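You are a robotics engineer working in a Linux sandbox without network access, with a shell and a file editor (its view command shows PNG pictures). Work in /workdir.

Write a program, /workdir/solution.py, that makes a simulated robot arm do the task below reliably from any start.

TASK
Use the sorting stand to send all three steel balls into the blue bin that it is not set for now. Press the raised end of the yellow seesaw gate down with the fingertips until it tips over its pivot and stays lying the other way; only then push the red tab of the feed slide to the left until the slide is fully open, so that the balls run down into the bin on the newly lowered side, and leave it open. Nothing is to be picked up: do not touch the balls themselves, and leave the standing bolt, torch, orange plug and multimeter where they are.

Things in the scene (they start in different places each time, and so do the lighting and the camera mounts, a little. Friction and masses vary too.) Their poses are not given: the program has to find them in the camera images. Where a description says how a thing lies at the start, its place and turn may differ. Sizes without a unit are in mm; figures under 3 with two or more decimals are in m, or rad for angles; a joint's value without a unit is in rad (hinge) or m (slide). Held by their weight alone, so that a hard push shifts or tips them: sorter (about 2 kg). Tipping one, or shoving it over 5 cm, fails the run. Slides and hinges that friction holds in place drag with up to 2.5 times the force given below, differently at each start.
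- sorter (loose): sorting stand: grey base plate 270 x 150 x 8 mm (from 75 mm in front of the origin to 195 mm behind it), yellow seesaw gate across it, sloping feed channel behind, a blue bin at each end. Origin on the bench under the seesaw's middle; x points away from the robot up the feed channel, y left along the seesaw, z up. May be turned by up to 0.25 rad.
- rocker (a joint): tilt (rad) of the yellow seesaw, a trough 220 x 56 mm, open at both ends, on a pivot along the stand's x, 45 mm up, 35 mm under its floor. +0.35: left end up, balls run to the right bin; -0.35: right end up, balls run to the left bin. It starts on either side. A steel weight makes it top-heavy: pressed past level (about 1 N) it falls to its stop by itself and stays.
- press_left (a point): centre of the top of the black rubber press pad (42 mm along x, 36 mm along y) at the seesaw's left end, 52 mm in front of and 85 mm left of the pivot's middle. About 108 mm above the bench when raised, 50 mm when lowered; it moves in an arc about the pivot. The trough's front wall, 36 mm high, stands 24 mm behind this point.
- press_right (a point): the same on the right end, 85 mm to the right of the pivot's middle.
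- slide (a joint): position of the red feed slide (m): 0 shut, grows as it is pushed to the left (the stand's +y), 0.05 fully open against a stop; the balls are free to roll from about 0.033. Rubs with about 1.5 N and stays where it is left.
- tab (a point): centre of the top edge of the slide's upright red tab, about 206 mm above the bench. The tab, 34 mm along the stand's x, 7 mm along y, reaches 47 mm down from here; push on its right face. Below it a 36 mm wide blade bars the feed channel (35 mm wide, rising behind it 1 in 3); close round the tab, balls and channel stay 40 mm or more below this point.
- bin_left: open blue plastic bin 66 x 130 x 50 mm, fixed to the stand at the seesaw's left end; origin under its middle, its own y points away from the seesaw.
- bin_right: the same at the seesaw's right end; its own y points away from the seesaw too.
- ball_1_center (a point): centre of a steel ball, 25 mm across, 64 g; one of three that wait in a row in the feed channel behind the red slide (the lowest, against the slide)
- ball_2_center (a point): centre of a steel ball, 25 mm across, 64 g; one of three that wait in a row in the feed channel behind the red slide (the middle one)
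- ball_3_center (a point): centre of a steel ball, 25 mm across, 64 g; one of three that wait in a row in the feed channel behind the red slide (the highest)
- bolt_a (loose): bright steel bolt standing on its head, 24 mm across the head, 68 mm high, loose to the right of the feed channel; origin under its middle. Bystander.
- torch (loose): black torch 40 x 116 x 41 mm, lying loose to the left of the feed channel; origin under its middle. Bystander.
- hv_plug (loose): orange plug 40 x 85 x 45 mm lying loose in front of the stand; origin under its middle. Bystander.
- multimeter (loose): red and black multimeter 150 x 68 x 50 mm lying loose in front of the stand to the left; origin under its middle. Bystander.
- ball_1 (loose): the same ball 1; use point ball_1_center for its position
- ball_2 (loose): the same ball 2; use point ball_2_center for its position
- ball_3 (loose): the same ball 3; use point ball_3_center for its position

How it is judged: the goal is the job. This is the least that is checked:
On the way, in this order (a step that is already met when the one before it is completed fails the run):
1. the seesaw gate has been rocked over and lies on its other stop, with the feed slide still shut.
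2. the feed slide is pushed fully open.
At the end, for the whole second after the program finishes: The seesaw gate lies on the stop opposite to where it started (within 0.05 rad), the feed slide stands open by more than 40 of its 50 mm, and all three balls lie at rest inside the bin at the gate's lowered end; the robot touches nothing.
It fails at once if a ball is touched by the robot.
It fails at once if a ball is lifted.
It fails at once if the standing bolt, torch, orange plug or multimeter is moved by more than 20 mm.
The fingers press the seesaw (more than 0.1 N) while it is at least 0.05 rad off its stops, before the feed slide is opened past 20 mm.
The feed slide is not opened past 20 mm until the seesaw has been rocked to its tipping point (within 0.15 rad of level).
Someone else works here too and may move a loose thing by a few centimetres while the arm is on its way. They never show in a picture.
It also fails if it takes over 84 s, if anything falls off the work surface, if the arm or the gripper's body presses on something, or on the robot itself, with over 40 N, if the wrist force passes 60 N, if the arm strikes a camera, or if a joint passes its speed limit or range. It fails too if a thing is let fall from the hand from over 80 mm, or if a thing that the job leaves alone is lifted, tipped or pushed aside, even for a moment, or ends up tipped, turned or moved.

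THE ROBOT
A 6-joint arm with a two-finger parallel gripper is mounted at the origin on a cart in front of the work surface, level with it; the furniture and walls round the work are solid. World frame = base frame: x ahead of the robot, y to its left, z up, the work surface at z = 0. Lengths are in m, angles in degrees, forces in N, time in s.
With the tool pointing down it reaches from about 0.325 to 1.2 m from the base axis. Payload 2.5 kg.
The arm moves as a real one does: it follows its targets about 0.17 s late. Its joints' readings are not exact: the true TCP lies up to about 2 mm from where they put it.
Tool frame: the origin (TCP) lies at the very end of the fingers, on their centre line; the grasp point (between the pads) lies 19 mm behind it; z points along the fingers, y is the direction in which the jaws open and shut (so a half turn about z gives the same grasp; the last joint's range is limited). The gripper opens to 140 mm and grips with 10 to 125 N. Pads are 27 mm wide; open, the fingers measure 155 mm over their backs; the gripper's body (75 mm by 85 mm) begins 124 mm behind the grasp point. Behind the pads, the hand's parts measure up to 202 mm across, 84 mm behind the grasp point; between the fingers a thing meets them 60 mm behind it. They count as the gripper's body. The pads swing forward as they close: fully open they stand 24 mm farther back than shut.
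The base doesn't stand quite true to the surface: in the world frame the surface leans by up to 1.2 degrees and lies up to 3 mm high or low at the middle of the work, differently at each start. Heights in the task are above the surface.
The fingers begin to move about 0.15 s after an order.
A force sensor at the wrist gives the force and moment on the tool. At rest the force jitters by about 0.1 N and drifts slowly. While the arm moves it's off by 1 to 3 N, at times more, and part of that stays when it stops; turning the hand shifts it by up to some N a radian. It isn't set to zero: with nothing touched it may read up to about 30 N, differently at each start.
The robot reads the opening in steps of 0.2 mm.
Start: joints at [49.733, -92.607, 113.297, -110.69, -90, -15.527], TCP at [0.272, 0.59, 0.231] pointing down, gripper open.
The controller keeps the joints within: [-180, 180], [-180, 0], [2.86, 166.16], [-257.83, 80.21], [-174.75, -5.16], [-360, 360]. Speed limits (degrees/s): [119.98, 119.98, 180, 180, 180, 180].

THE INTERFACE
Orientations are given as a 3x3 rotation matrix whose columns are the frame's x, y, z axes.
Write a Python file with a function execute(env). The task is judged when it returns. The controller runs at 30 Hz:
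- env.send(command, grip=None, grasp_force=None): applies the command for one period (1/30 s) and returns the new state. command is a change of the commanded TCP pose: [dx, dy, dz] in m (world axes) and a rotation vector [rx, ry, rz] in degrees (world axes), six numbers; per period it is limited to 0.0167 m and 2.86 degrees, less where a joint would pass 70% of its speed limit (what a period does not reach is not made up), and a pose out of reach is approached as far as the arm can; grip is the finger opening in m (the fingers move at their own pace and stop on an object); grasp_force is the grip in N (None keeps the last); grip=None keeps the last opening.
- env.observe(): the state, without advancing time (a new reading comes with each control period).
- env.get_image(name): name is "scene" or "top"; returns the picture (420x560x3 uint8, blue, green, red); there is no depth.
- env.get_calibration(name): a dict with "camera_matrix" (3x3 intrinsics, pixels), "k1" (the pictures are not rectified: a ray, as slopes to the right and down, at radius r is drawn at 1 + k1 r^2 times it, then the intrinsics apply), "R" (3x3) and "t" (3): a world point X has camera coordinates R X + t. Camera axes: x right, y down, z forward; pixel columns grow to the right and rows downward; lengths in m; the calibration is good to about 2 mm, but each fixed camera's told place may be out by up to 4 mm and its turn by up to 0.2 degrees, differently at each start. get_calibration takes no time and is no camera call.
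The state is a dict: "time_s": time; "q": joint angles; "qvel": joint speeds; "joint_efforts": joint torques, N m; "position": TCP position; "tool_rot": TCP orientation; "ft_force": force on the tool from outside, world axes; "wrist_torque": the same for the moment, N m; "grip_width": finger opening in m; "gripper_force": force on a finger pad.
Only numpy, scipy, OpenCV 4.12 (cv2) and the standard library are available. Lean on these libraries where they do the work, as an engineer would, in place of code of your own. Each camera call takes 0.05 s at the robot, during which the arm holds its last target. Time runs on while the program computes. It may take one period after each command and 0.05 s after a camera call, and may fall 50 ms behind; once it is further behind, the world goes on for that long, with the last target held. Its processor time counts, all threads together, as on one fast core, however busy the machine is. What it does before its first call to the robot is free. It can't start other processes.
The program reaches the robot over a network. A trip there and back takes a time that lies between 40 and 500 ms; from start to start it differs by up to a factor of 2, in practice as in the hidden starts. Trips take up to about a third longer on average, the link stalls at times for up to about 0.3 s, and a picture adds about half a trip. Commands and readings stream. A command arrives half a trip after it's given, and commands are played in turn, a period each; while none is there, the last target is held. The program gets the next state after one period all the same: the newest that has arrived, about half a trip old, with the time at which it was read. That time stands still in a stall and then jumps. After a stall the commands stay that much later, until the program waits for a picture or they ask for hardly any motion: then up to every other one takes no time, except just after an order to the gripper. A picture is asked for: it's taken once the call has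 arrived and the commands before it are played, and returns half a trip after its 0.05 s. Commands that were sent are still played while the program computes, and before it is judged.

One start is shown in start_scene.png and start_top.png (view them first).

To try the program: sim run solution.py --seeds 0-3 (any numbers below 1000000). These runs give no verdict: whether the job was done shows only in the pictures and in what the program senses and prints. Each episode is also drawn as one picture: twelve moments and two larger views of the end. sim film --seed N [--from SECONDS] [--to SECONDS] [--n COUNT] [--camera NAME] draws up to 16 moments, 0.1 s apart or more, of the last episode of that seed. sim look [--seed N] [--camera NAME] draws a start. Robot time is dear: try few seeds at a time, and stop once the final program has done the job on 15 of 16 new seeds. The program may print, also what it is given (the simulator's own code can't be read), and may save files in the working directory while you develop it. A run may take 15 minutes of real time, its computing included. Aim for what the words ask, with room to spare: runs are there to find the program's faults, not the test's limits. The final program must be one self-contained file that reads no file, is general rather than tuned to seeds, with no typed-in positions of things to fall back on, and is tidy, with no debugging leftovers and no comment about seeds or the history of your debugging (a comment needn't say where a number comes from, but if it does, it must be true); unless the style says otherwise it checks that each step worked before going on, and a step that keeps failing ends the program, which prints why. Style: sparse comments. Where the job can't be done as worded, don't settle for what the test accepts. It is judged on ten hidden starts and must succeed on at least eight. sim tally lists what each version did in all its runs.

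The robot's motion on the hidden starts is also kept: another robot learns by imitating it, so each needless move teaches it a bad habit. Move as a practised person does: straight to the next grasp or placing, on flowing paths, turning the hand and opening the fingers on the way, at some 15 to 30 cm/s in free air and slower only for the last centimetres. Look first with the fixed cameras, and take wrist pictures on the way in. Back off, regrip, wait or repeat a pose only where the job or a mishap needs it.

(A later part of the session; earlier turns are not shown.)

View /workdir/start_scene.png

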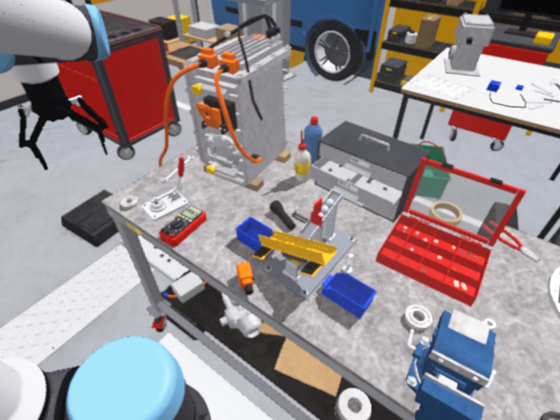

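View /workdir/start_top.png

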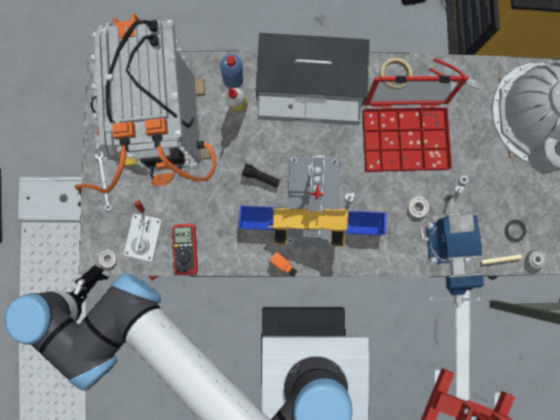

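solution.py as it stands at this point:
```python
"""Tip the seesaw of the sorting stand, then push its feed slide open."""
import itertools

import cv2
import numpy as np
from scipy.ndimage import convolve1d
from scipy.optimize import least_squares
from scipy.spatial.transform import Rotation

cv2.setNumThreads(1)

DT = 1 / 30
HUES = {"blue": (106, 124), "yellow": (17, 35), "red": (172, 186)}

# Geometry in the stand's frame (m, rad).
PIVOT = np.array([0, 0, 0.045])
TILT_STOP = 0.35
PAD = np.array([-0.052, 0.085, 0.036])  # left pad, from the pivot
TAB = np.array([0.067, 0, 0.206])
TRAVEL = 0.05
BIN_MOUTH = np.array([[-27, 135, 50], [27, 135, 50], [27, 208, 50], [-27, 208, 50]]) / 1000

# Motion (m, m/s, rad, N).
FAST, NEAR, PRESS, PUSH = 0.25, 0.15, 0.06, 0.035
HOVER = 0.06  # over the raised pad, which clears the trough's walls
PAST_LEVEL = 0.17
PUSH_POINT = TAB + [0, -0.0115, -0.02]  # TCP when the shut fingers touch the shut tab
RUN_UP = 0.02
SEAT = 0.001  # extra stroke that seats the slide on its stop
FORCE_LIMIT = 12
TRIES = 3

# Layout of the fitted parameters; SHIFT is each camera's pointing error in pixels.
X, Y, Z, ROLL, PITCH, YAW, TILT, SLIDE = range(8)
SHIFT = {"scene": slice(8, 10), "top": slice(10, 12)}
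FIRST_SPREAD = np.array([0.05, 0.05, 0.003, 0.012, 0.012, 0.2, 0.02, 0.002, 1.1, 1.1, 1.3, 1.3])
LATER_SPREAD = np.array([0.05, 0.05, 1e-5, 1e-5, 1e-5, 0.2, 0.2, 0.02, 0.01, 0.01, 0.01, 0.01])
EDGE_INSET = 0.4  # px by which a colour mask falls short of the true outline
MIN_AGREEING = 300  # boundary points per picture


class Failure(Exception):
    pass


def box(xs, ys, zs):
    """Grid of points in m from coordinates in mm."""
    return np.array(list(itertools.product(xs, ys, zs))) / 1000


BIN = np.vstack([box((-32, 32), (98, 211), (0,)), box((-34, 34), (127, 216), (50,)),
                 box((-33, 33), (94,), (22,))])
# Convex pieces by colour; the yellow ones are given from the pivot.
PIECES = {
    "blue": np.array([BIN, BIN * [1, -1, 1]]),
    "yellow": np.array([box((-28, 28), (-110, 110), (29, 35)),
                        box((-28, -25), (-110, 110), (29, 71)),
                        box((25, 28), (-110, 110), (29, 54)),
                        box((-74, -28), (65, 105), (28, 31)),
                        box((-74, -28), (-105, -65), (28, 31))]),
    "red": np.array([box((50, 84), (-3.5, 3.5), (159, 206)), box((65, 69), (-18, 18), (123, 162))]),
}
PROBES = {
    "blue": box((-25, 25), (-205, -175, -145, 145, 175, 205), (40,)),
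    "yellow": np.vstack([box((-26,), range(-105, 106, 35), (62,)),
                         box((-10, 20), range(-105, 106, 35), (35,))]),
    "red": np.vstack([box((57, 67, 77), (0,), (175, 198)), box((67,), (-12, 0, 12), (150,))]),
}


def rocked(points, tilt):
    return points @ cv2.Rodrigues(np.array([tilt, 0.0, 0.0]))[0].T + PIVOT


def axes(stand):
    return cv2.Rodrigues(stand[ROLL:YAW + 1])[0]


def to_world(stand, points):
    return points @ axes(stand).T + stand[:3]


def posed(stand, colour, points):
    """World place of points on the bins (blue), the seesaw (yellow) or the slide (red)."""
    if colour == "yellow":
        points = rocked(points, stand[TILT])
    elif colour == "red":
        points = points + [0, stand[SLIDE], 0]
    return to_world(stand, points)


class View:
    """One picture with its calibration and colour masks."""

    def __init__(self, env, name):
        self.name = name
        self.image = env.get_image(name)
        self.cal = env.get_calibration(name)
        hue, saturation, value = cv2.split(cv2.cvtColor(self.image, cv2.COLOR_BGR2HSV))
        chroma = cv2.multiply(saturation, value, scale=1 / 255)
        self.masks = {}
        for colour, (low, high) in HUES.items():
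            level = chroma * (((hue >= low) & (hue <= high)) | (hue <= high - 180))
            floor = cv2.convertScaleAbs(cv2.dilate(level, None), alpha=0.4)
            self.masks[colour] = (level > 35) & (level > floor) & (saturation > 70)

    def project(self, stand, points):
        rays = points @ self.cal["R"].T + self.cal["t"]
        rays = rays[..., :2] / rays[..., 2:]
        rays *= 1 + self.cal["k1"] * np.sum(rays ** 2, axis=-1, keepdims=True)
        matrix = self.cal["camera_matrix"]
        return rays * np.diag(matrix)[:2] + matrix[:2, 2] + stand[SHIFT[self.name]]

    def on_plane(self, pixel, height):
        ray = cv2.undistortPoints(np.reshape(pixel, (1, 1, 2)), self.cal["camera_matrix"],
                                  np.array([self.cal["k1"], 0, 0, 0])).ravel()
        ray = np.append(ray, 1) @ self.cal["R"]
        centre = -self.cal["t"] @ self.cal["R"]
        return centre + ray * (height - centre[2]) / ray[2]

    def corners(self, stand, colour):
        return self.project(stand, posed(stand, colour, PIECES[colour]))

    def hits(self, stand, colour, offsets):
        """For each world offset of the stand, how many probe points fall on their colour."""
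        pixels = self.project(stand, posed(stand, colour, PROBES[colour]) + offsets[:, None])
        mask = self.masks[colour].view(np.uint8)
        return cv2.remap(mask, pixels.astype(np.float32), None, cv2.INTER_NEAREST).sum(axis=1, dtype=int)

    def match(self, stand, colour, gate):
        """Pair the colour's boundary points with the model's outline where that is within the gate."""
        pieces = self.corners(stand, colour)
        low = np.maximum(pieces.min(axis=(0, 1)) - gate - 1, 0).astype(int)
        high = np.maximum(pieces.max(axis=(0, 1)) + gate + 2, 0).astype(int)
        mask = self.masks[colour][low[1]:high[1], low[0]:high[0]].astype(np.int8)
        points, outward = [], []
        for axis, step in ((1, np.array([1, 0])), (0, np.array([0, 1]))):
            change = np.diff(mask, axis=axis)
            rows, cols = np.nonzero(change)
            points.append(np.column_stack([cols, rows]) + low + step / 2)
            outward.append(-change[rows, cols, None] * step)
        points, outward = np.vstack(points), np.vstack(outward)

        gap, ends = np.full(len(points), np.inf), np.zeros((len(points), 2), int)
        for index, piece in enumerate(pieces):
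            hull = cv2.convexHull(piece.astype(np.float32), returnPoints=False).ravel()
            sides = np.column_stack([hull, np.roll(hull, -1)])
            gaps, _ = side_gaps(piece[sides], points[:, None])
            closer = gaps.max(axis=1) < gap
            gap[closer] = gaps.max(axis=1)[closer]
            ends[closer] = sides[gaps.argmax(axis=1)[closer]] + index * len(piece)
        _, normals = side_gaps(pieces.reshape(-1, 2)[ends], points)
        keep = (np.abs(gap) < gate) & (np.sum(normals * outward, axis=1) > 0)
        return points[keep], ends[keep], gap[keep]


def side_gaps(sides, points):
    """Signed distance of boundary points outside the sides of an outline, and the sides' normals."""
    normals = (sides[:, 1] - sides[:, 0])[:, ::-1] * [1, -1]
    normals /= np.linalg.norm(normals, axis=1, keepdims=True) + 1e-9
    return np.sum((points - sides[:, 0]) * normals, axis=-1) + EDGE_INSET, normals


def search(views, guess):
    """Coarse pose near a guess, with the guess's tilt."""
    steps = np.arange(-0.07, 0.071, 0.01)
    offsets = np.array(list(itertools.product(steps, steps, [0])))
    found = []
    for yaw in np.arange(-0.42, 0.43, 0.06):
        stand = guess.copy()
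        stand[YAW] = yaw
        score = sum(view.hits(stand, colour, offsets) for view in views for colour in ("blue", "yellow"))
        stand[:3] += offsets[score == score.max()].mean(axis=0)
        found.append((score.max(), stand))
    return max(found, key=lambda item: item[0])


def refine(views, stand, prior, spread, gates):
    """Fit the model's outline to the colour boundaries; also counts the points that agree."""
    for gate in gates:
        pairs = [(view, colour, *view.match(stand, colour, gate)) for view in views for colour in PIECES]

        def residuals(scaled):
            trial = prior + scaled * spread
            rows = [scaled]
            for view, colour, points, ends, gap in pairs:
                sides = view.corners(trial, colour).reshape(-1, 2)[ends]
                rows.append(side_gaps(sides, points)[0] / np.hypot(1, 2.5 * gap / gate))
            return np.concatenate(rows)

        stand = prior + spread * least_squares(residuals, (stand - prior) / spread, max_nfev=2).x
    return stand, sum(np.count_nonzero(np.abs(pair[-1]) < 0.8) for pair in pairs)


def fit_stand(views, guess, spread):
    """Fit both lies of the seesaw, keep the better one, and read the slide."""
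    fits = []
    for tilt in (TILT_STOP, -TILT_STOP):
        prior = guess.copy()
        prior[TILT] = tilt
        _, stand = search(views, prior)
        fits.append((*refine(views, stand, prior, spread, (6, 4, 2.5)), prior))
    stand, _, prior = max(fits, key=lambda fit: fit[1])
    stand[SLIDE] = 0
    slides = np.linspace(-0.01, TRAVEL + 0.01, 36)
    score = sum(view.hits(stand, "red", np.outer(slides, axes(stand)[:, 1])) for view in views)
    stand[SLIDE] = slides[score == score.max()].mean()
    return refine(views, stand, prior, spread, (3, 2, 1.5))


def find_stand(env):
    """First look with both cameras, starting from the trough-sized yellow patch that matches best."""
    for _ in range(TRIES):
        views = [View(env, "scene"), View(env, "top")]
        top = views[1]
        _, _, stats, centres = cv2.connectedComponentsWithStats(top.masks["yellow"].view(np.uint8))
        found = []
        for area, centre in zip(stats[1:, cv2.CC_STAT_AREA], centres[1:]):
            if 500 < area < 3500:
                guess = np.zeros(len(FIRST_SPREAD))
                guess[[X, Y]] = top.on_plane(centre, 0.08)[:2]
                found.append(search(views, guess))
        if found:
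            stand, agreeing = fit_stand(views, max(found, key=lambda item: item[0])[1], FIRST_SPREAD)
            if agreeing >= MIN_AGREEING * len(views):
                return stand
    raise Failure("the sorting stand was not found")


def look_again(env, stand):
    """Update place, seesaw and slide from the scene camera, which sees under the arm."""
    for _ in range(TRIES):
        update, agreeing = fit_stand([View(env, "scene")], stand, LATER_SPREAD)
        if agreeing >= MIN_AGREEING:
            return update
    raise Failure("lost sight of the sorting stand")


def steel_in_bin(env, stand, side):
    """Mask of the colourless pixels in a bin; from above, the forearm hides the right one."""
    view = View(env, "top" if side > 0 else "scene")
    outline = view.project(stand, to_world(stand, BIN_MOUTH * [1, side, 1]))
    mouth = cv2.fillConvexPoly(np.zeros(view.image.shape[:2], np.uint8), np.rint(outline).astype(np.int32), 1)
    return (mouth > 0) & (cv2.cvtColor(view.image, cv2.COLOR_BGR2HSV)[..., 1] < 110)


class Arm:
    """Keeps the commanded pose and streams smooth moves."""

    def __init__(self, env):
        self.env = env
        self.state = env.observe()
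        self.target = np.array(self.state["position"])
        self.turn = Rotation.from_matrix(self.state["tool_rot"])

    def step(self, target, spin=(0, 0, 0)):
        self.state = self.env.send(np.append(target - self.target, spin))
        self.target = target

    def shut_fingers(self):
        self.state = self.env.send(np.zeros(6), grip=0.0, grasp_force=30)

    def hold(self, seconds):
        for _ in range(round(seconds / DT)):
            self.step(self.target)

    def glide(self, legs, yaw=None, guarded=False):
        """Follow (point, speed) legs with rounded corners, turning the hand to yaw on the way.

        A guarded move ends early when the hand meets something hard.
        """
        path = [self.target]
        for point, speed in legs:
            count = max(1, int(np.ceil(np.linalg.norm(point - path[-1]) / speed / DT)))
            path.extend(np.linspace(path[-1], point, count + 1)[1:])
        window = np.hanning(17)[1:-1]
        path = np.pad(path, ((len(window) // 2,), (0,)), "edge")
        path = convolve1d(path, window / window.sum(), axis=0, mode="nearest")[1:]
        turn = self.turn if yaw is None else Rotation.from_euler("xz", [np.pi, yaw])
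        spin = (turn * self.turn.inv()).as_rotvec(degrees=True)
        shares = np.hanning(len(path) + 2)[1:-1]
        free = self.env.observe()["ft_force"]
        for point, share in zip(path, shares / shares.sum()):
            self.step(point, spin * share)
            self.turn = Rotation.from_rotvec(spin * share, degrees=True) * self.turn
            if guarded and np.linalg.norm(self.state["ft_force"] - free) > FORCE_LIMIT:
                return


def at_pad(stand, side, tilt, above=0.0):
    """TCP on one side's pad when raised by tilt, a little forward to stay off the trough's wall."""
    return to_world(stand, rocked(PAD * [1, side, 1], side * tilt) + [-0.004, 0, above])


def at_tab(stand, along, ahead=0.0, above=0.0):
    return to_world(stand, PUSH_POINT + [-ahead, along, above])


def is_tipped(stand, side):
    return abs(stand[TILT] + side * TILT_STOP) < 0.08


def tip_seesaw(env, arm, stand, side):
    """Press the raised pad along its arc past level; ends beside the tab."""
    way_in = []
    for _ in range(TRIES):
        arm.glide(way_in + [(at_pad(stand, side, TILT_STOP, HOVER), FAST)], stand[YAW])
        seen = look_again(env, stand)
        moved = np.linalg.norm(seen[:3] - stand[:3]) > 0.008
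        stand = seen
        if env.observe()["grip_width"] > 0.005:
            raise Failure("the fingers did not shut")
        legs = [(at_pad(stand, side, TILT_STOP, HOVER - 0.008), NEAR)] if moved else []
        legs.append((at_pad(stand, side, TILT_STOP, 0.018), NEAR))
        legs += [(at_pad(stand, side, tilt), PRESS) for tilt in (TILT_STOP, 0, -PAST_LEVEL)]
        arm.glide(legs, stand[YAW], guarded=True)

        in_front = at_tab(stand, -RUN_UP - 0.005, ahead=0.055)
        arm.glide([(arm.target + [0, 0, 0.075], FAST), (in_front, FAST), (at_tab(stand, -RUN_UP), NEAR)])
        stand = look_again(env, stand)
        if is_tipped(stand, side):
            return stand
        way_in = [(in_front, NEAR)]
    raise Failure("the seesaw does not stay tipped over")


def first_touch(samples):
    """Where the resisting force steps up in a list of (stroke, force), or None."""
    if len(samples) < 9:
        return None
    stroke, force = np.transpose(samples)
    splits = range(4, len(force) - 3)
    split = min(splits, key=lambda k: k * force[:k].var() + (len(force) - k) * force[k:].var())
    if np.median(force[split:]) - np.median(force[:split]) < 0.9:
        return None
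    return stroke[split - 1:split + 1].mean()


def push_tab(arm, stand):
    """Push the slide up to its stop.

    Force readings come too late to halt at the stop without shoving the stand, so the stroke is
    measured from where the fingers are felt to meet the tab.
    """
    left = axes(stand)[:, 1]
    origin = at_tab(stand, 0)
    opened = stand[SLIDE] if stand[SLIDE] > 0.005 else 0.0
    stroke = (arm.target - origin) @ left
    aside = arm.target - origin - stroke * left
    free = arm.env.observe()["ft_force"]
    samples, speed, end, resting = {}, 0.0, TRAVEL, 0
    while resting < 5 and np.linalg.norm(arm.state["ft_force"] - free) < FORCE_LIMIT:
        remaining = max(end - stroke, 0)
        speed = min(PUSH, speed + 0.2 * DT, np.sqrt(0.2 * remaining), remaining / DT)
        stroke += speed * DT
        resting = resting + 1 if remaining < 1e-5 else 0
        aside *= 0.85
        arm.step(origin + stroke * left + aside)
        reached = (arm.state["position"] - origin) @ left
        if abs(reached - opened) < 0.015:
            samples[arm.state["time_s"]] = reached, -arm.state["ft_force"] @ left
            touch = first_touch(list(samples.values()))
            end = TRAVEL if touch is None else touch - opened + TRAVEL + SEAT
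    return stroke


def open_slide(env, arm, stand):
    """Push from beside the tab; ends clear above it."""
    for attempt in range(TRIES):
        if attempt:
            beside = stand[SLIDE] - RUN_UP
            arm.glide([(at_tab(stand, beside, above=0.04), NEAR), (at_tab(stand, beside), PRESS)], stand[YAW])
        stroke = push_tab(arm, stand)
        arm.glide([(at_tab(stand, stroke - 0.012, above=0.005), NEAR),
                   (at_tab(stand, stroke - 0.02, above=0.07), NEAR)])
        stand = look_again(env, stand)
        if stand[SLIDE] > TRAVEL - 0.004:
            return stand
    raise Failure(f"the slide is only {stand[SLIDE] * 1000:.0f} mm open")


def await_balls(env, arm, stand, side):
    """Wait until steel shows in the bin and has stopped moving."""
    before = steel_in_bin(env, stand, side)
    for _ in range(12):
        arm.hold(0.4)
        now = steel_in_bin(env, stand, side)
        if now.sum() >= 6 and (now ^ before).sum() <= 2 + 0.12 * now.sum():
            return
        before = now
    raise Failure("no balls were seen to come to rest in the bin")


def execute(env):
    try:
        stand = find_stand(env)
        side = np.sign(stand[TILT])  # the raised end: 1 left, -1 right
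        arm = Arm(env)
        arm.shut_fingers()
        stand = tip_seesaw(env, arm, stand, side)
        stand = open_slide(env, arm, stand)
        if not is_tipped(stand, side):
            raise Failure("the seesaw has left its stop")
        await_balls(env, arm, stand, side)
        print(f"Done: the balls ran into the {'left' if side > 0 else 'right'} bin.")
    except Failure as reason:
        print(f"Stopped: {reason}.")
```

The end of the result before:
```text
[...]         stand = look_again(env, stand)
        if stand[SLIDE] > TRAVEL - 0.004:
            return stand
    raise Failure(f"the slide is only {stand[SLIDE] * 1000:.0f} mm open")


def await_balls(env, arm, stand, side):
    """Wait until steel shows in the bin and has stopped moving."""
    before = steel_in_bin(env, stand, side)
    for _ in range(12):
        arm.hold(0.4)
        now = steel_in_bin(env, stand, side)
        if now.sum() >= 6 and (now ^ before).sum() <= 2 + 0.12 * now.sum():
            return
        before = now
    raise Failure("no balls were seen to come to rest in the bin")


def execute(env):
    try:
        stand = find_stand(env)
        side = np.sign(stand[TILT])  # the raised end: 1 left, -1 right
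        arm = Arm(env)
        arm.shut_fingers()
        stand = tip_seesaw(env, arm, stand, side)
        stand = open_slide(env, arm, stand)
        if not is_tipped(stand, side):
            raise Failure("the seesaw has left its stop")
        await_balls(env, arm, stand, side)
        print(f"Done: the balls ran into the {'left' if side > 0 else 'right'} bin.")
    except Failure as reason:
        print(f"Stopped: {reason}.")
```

```bash
cd /workdir; sed -i 's/\[\.\.\., 1\] < 110)/[..., 1] < 85)/' solution.py
python3 - <<'E'
import pickle,glob,numpy as np,solution as S
for f in sorted(glob.glob('data/r*')):
    L=pickle.load(open(f,'rb'));st=L['fits'][-1][1][0];side=-np.sign(st[6])
    class E:
        def __init__(s,i): s.i=i
        def get_image(s,n): return L['im'][n=='top' if s.i is None else s.i][2]
        def get_calibration(s,n): return L['cal'][n]
    a,b=[S.steel_in_bin(E(i),st,side) for i in(-2,-1)]
    print([int(S.steel_in_bin(E(None),st,s).sum()) for s in(1,-1)],b.sum(),(a^b).sum())
E
sim run solution.py --seeds 200-207
```

```text
[0, 0] 164 1
[0, 0] 161 1
[0, 0] 82 0
[0, 0] 170 2
[0, 0] 151 2
[0, 0] 94 0
[0, 0] 34 0
[0, 0] 17 0
seed 200: ran (16.58 s, 0.46 s of it while the program computed)
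  peaks (forces smoothed over 0.04 s; joint_speed as a share of its limit): {'wrist_N': 6.36, 'joint_speed': 0.26}
  printed:
    Done: the balls ran into the left bin.
seed 201: ran (16.82 s, 0.41 s of it while the program computed)
  peaks (forces smoothed over 0.04 s; joint_speed as a share of its limit): {'wrist_N': 3.66, 'joint_speed': 0.28}
  printed:
    Done: the balls ran into the right bin.
seed 202: ran (15.76 s, 0.43 s of it while the program computed)
  peaks (forces smoothed over 0.04 s; joint_speed as a share of its limit): {'wrist_N': 4.31, 'joint_speed': 0.27}
  printed:
    Done: the balls ran into the right bin.
seed 203: ran (16.42 s, 0.46 s of it while the program computed)
  peaks (forces smoothed over 0.04 s; joint_speed as a share of its limit): {'wrist_N': 4.32, 'joint_speed': 0.25}
  printed:
    Done: the balls ran into the left bin.
seed 204: ran (16.07 s, 0.44 s of it while the program computed)
  peaks (forces smoothed over 0.04 s; joint_speed as a share of its limit): {'wrist_N': 5.35, 'joint_speed': 0.26}
  printed:
    Done: the balls ran into the right bin.
seed 205: ran (15.43 s, 0.46 s of it while the program computed)
  peaks (forces smoothed over 0.04 s; joint_speed as a share of its limit): {'wrist_N': 6.2, 'joint_speed': 0.24}
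  printed:
    Done: the balls ran into the left bin.
seed 206: ran (15.02 s, 0.44 s of it while the program computed)
  peaks (forces smoothed over 0.04 s; joint_speed as a share of its limit): {'wrist_N': 4.82, 'joint_speed': 0.26}
  printed:
    Done: the balls ran into the right bin.
seed 207: ran (16.21 s, 0.43 s of it while the program computed)
  peaks (forces smoothed over 0.04 s; joint_speed as a share of its limit): {'wrist_N': 3.08, 'joint_speed': 0.26}
  printed:
    Done: the balls ran into the left bin.
seed 200 drawn, picture: /workdir/pics/film_31_200.png
seed 201 drawn, picture: /workdir/pics/film_31_201.png
seed 202 drawn, picture: /workdir/pics/film_31_202.png
seed 203 drawn, picture: /workdir/pics/film_31_203.png
seed 204 drawn, picture: /workdir/pics/film_31_204.png
seed 205 drawn, picture: /workdir/pics/film_31_205.png
seed 206 drawn, picture: /workdir/pics/film_31_206.png
seed 207 drawn, picture: /workdir/pics/film_31_207.png
8 run
```

```bash
cd /workdir; cat > fe.py <<'E'
import sys,cv2
T=[]
for f in sys.argv[1:]:
    a=cv2.imread(f)[675:]
    t=cv2.resize(cv2.hconcat([a[150:310,170:420],a[185:345,810:1060]]),None,fx=2,fy=2,interpolation=cv2.INTER_CUBIC)
    cv2.putText(t,f[-7:-4],(5,20),0,.7,(0,255,0),2);T.append(t)
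cv2.imwrite('z.png',cv2.vconcat([cv2.hconcat(T[i:i+2]) for i in range(0,len(T),2)]))
E
python3 fe.py pics/film_31_20*
```

View /workdir/z.png

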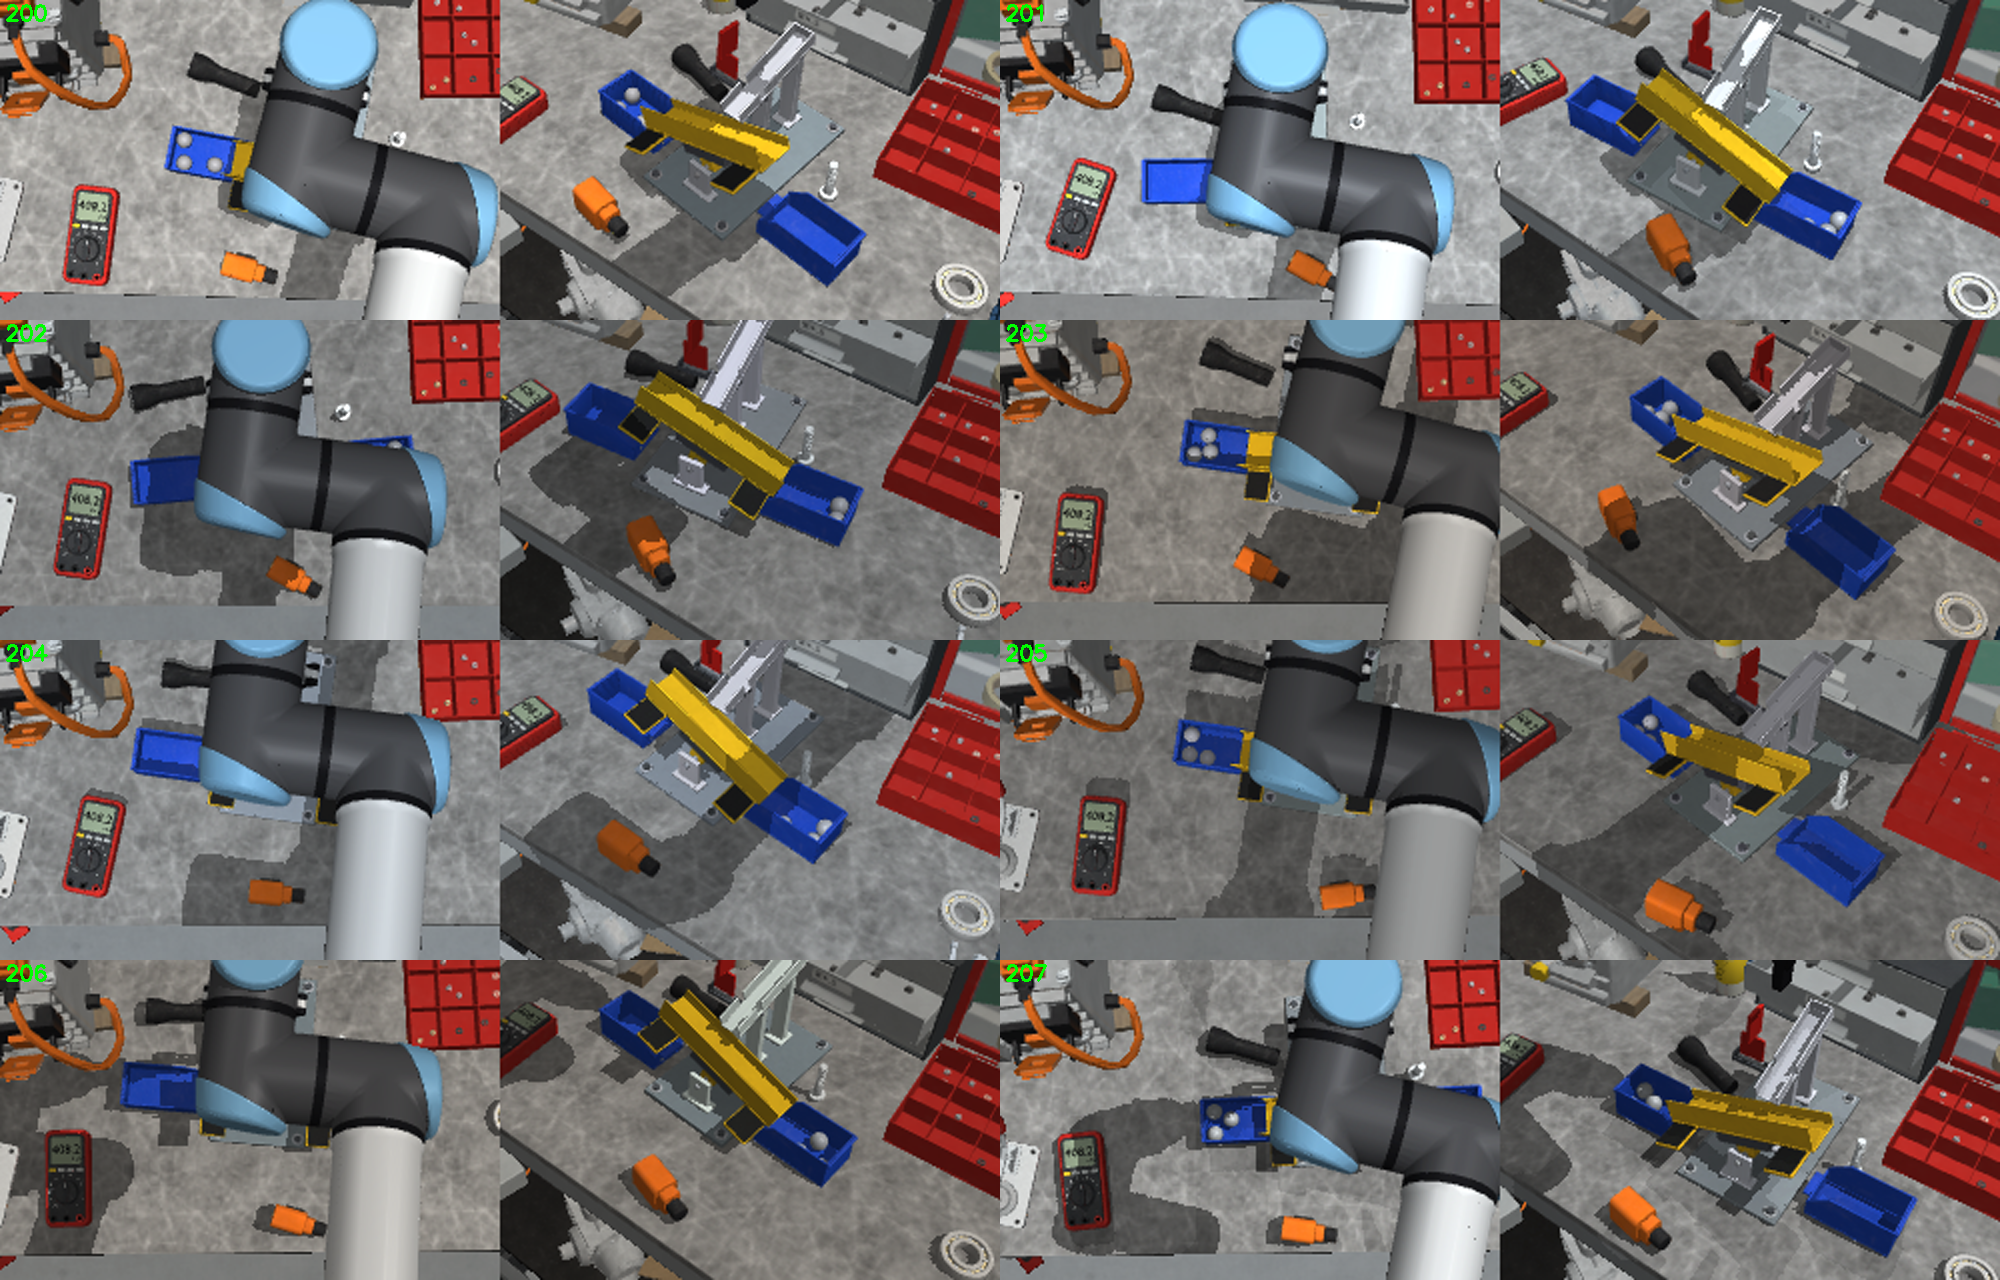

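```bash
cd /workdir; sim run solution.py --seeds 208-215 | grep -v -e printed -e drawn; python3 fe.py pics/film_*_20[89].png pics/film_*_21?.png; python3 - <<'E'
import cv2,glob
T=[]
for s in(201,202,204,206):
    a=cv2.imread(glob.glob('pics/film_*_%d.png'%s)[0])[675:]
    T.append(cv2.resize(a[250:325,915:1005],None,fx=5.5,fy=5.5,interpolation=cv2.INTER_CUBIC))
cv2.imwrite('z2.png',cv2.convertScaleAbs(cv2.hconcat(T),alpha=1.4))
E
```

View /workdir/z.png

View /workdir/z2.png

```text
seed 208: ran (15.74 s, 0.45 s of it while the program computed)
  peaks (forces smoothed over 0.04 s; joint_speed as a share of its limit): {'wrist_N': 5.58, 'joint_speed': 0.31}
    Done: the balls ran into the right bin.
seed 209: ran (15.93 s, 0.43 s of it while the program computed)
  peaks (forces smoothed over 0.04 s; joint_speed as a share of its limit): {'wrist_N': 6.28, 'joint_speed': 0.26}
    Done: the balls ran into the right bin.
seed 210: ran (15.3 s, 0.47 s of it while the program computed)
  peaks (forces smoothed over 0.04 s; joint_speed as a share of its limit): {'wrist_N': 4.95, 'joint_speed': 0.28}
    Done: the balls ran into the left bin.
seed 211: ran (15.18 s, 0.43 s of it while the program computed)
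  peaks (forces smoothed over 0.04 s; joint_speed as a share of its limit): {'wrist_N': 5.18, 'joint_speed': 0.24}
    Done: the balls ran into the left bin.
seed 212: ran (16.12 s, 0.45 s of it while the program computed)
  peaks (forces smoothed over 0.04 s; joint_speed as a share of its limit): {'wrist_N': 3.91, 'joint_speed': 0.28}
    Done: the balls ran into the left bin.
seed 213: ran (16.88 s, 0.42 s of it while the program computed)
  peaks (forces smoothed over 0.04 s; joint_speed as a share of its limit): {'wrist_N': 4.88, 'joint_speed': 0.28}
    Done: the balls ran into the right bin.
seed 214: ran (17.18 s, 0.43 s of it while the program computed)
  peaks (forces smoothed over 0.04 s; joint_speed as a share of its limit): {'wrist_N': 3.88, 'joint_speed': 0.29}
    Done: the balls ran into the left bin.
seed 215: ran (15.5 s, 0.44 s of it while the program computed)
  peaks (forces smoothed over 0.04 s; joint_speed as a share of its limit): {'wrist_N': 4.8, 'joint_speed': 0.25}
    Done: the balls ran into the left bin.
8 run
```

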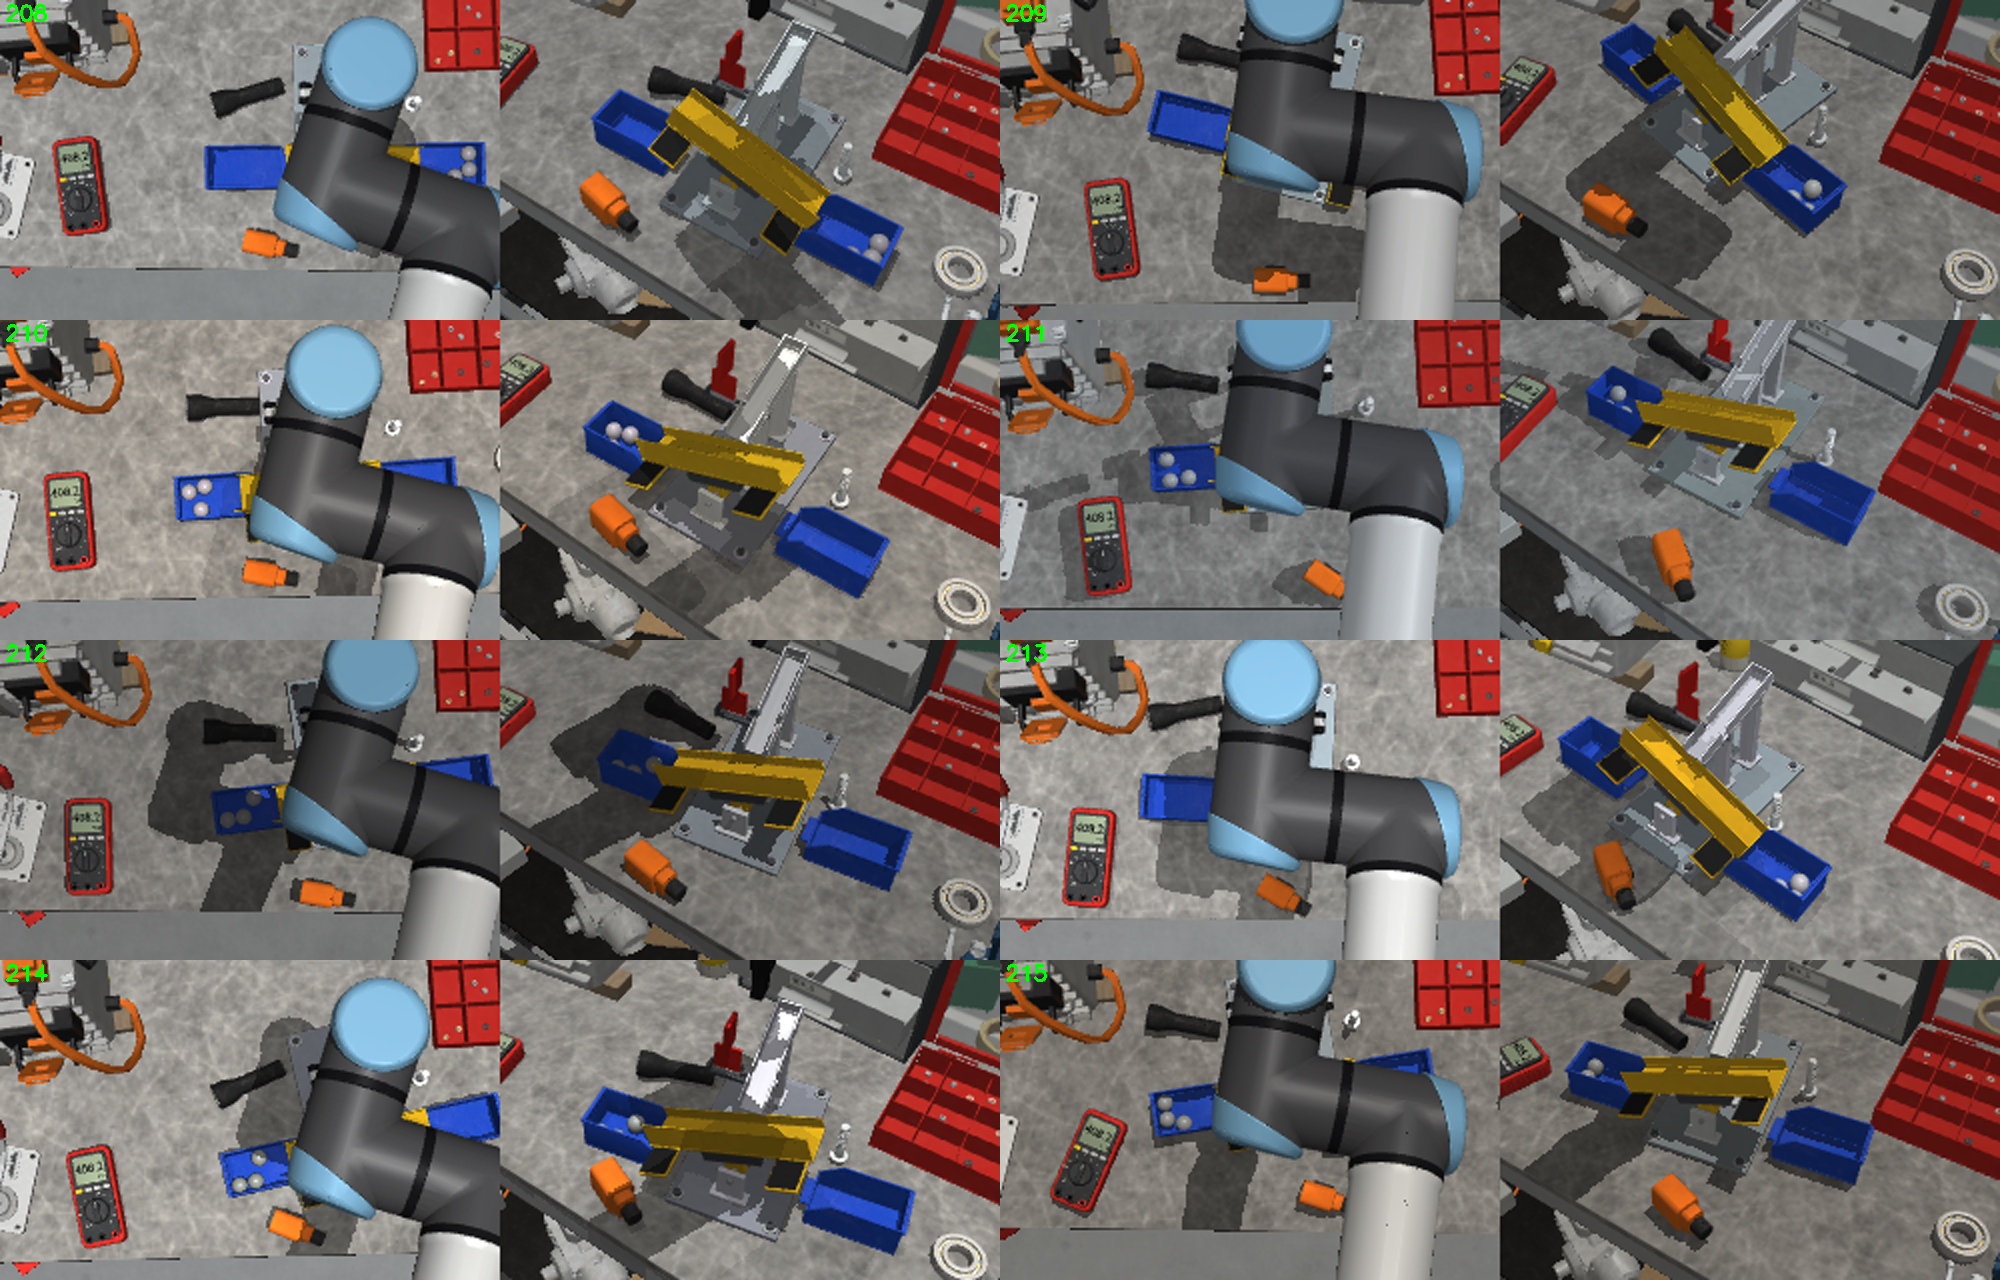

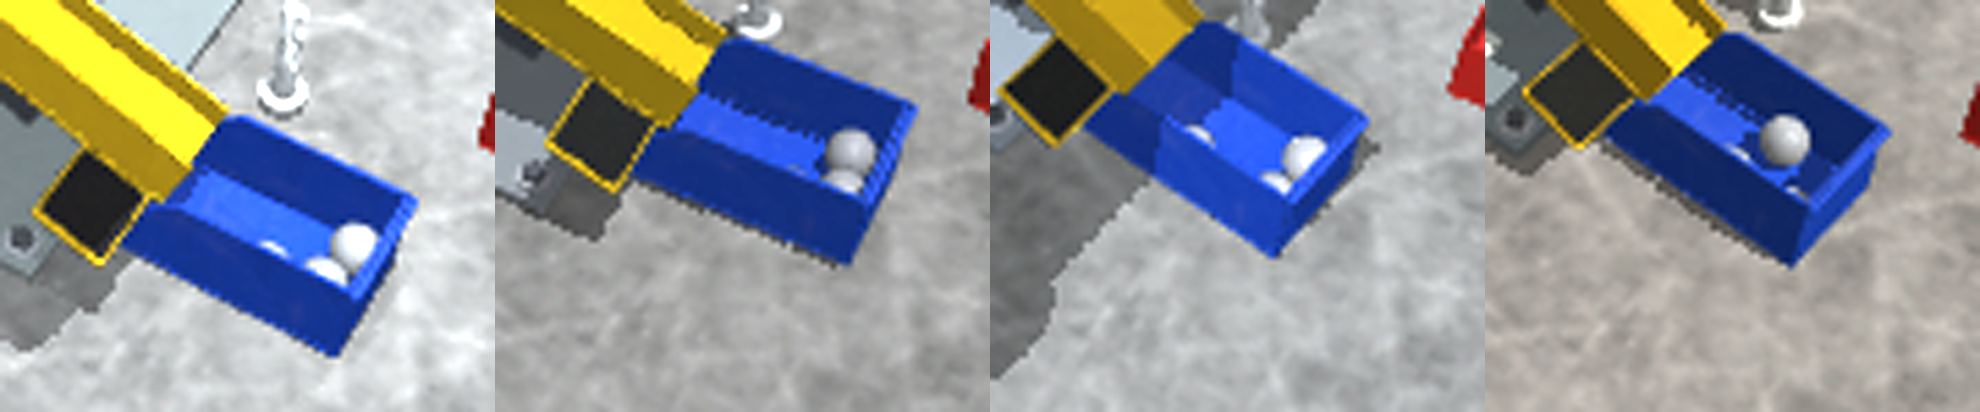

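```bash
cd /workdir; python3 - <<'E'
import cv2,glob
T=[]
for s in(209,213):
    a=cv2.imread(glob.glob('pics/film_*_%d.png'%s)[0])[675:]
    T.append(cv2.resize(a[250:330,915:1005],None,fx=7,fy=7,interpolation=cv2.INTER_CUBIC))
cv2.imwrite('z2.png',cv2.convertScaleAbs(cv2.hconcat(T),alpha=1.4))
E
sim tally | tail -30
```

View /workdir/z2.png

```text
version 1, cap.py: 8 runs, on seeds 0-7; peak wrist force 0 N, highest fall 0 mm, largest shift of a thing to be left alone 0 mm
version 2, dev.py: 2 runs, on seeds 0-1; peak wrist force 7 N, highest fall 69 mm, largest shift of a thing to be left alone 3 mm
version 3, dev.py: 4 runs, on seeds 2-5; peak wrist force 4 N, highest fall 54 mm, largest shift of a thing to be left alone 0 mm
version 4, devf.py: 1 runs, on seeds 7; peak wrist force 3 N, highest fall 76 mm, largest shift of a thing to be left alone 0 mm
version 5, dev.py: 8 runs, on seeds 100-107; peak wrist force 6 N, highest fall 76 mm, largest shift of a thing to be left alone 0 mm
version 6, solution.py as it stands: 16 runs, on seeds 200-215; peak wrist force 6 N, highest fall 68 mm, largest shift of a thing to be left alone 0 mm
```

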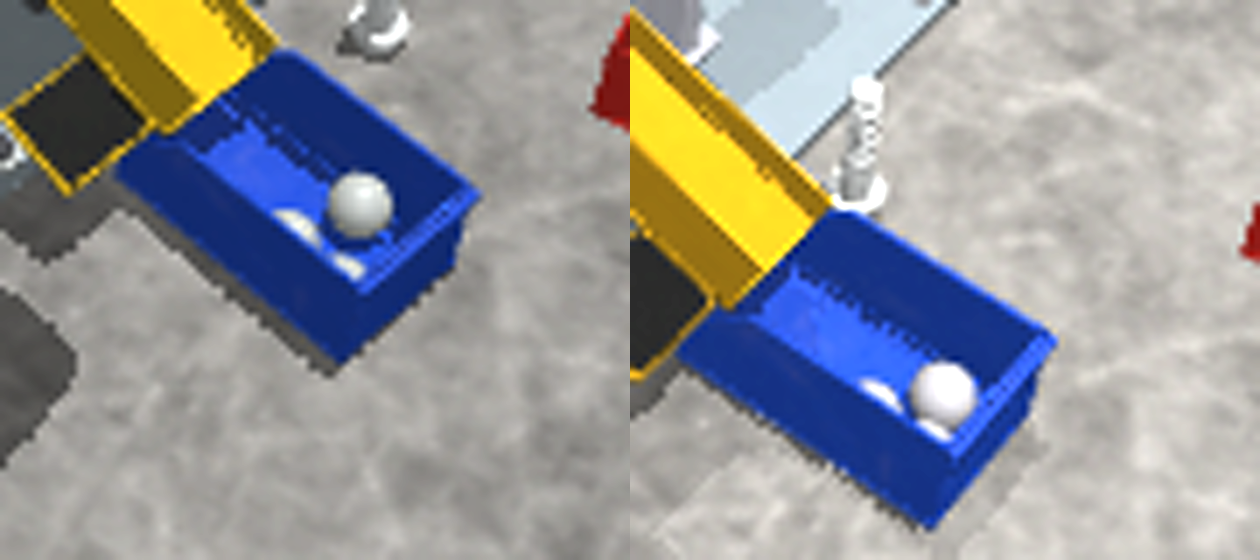

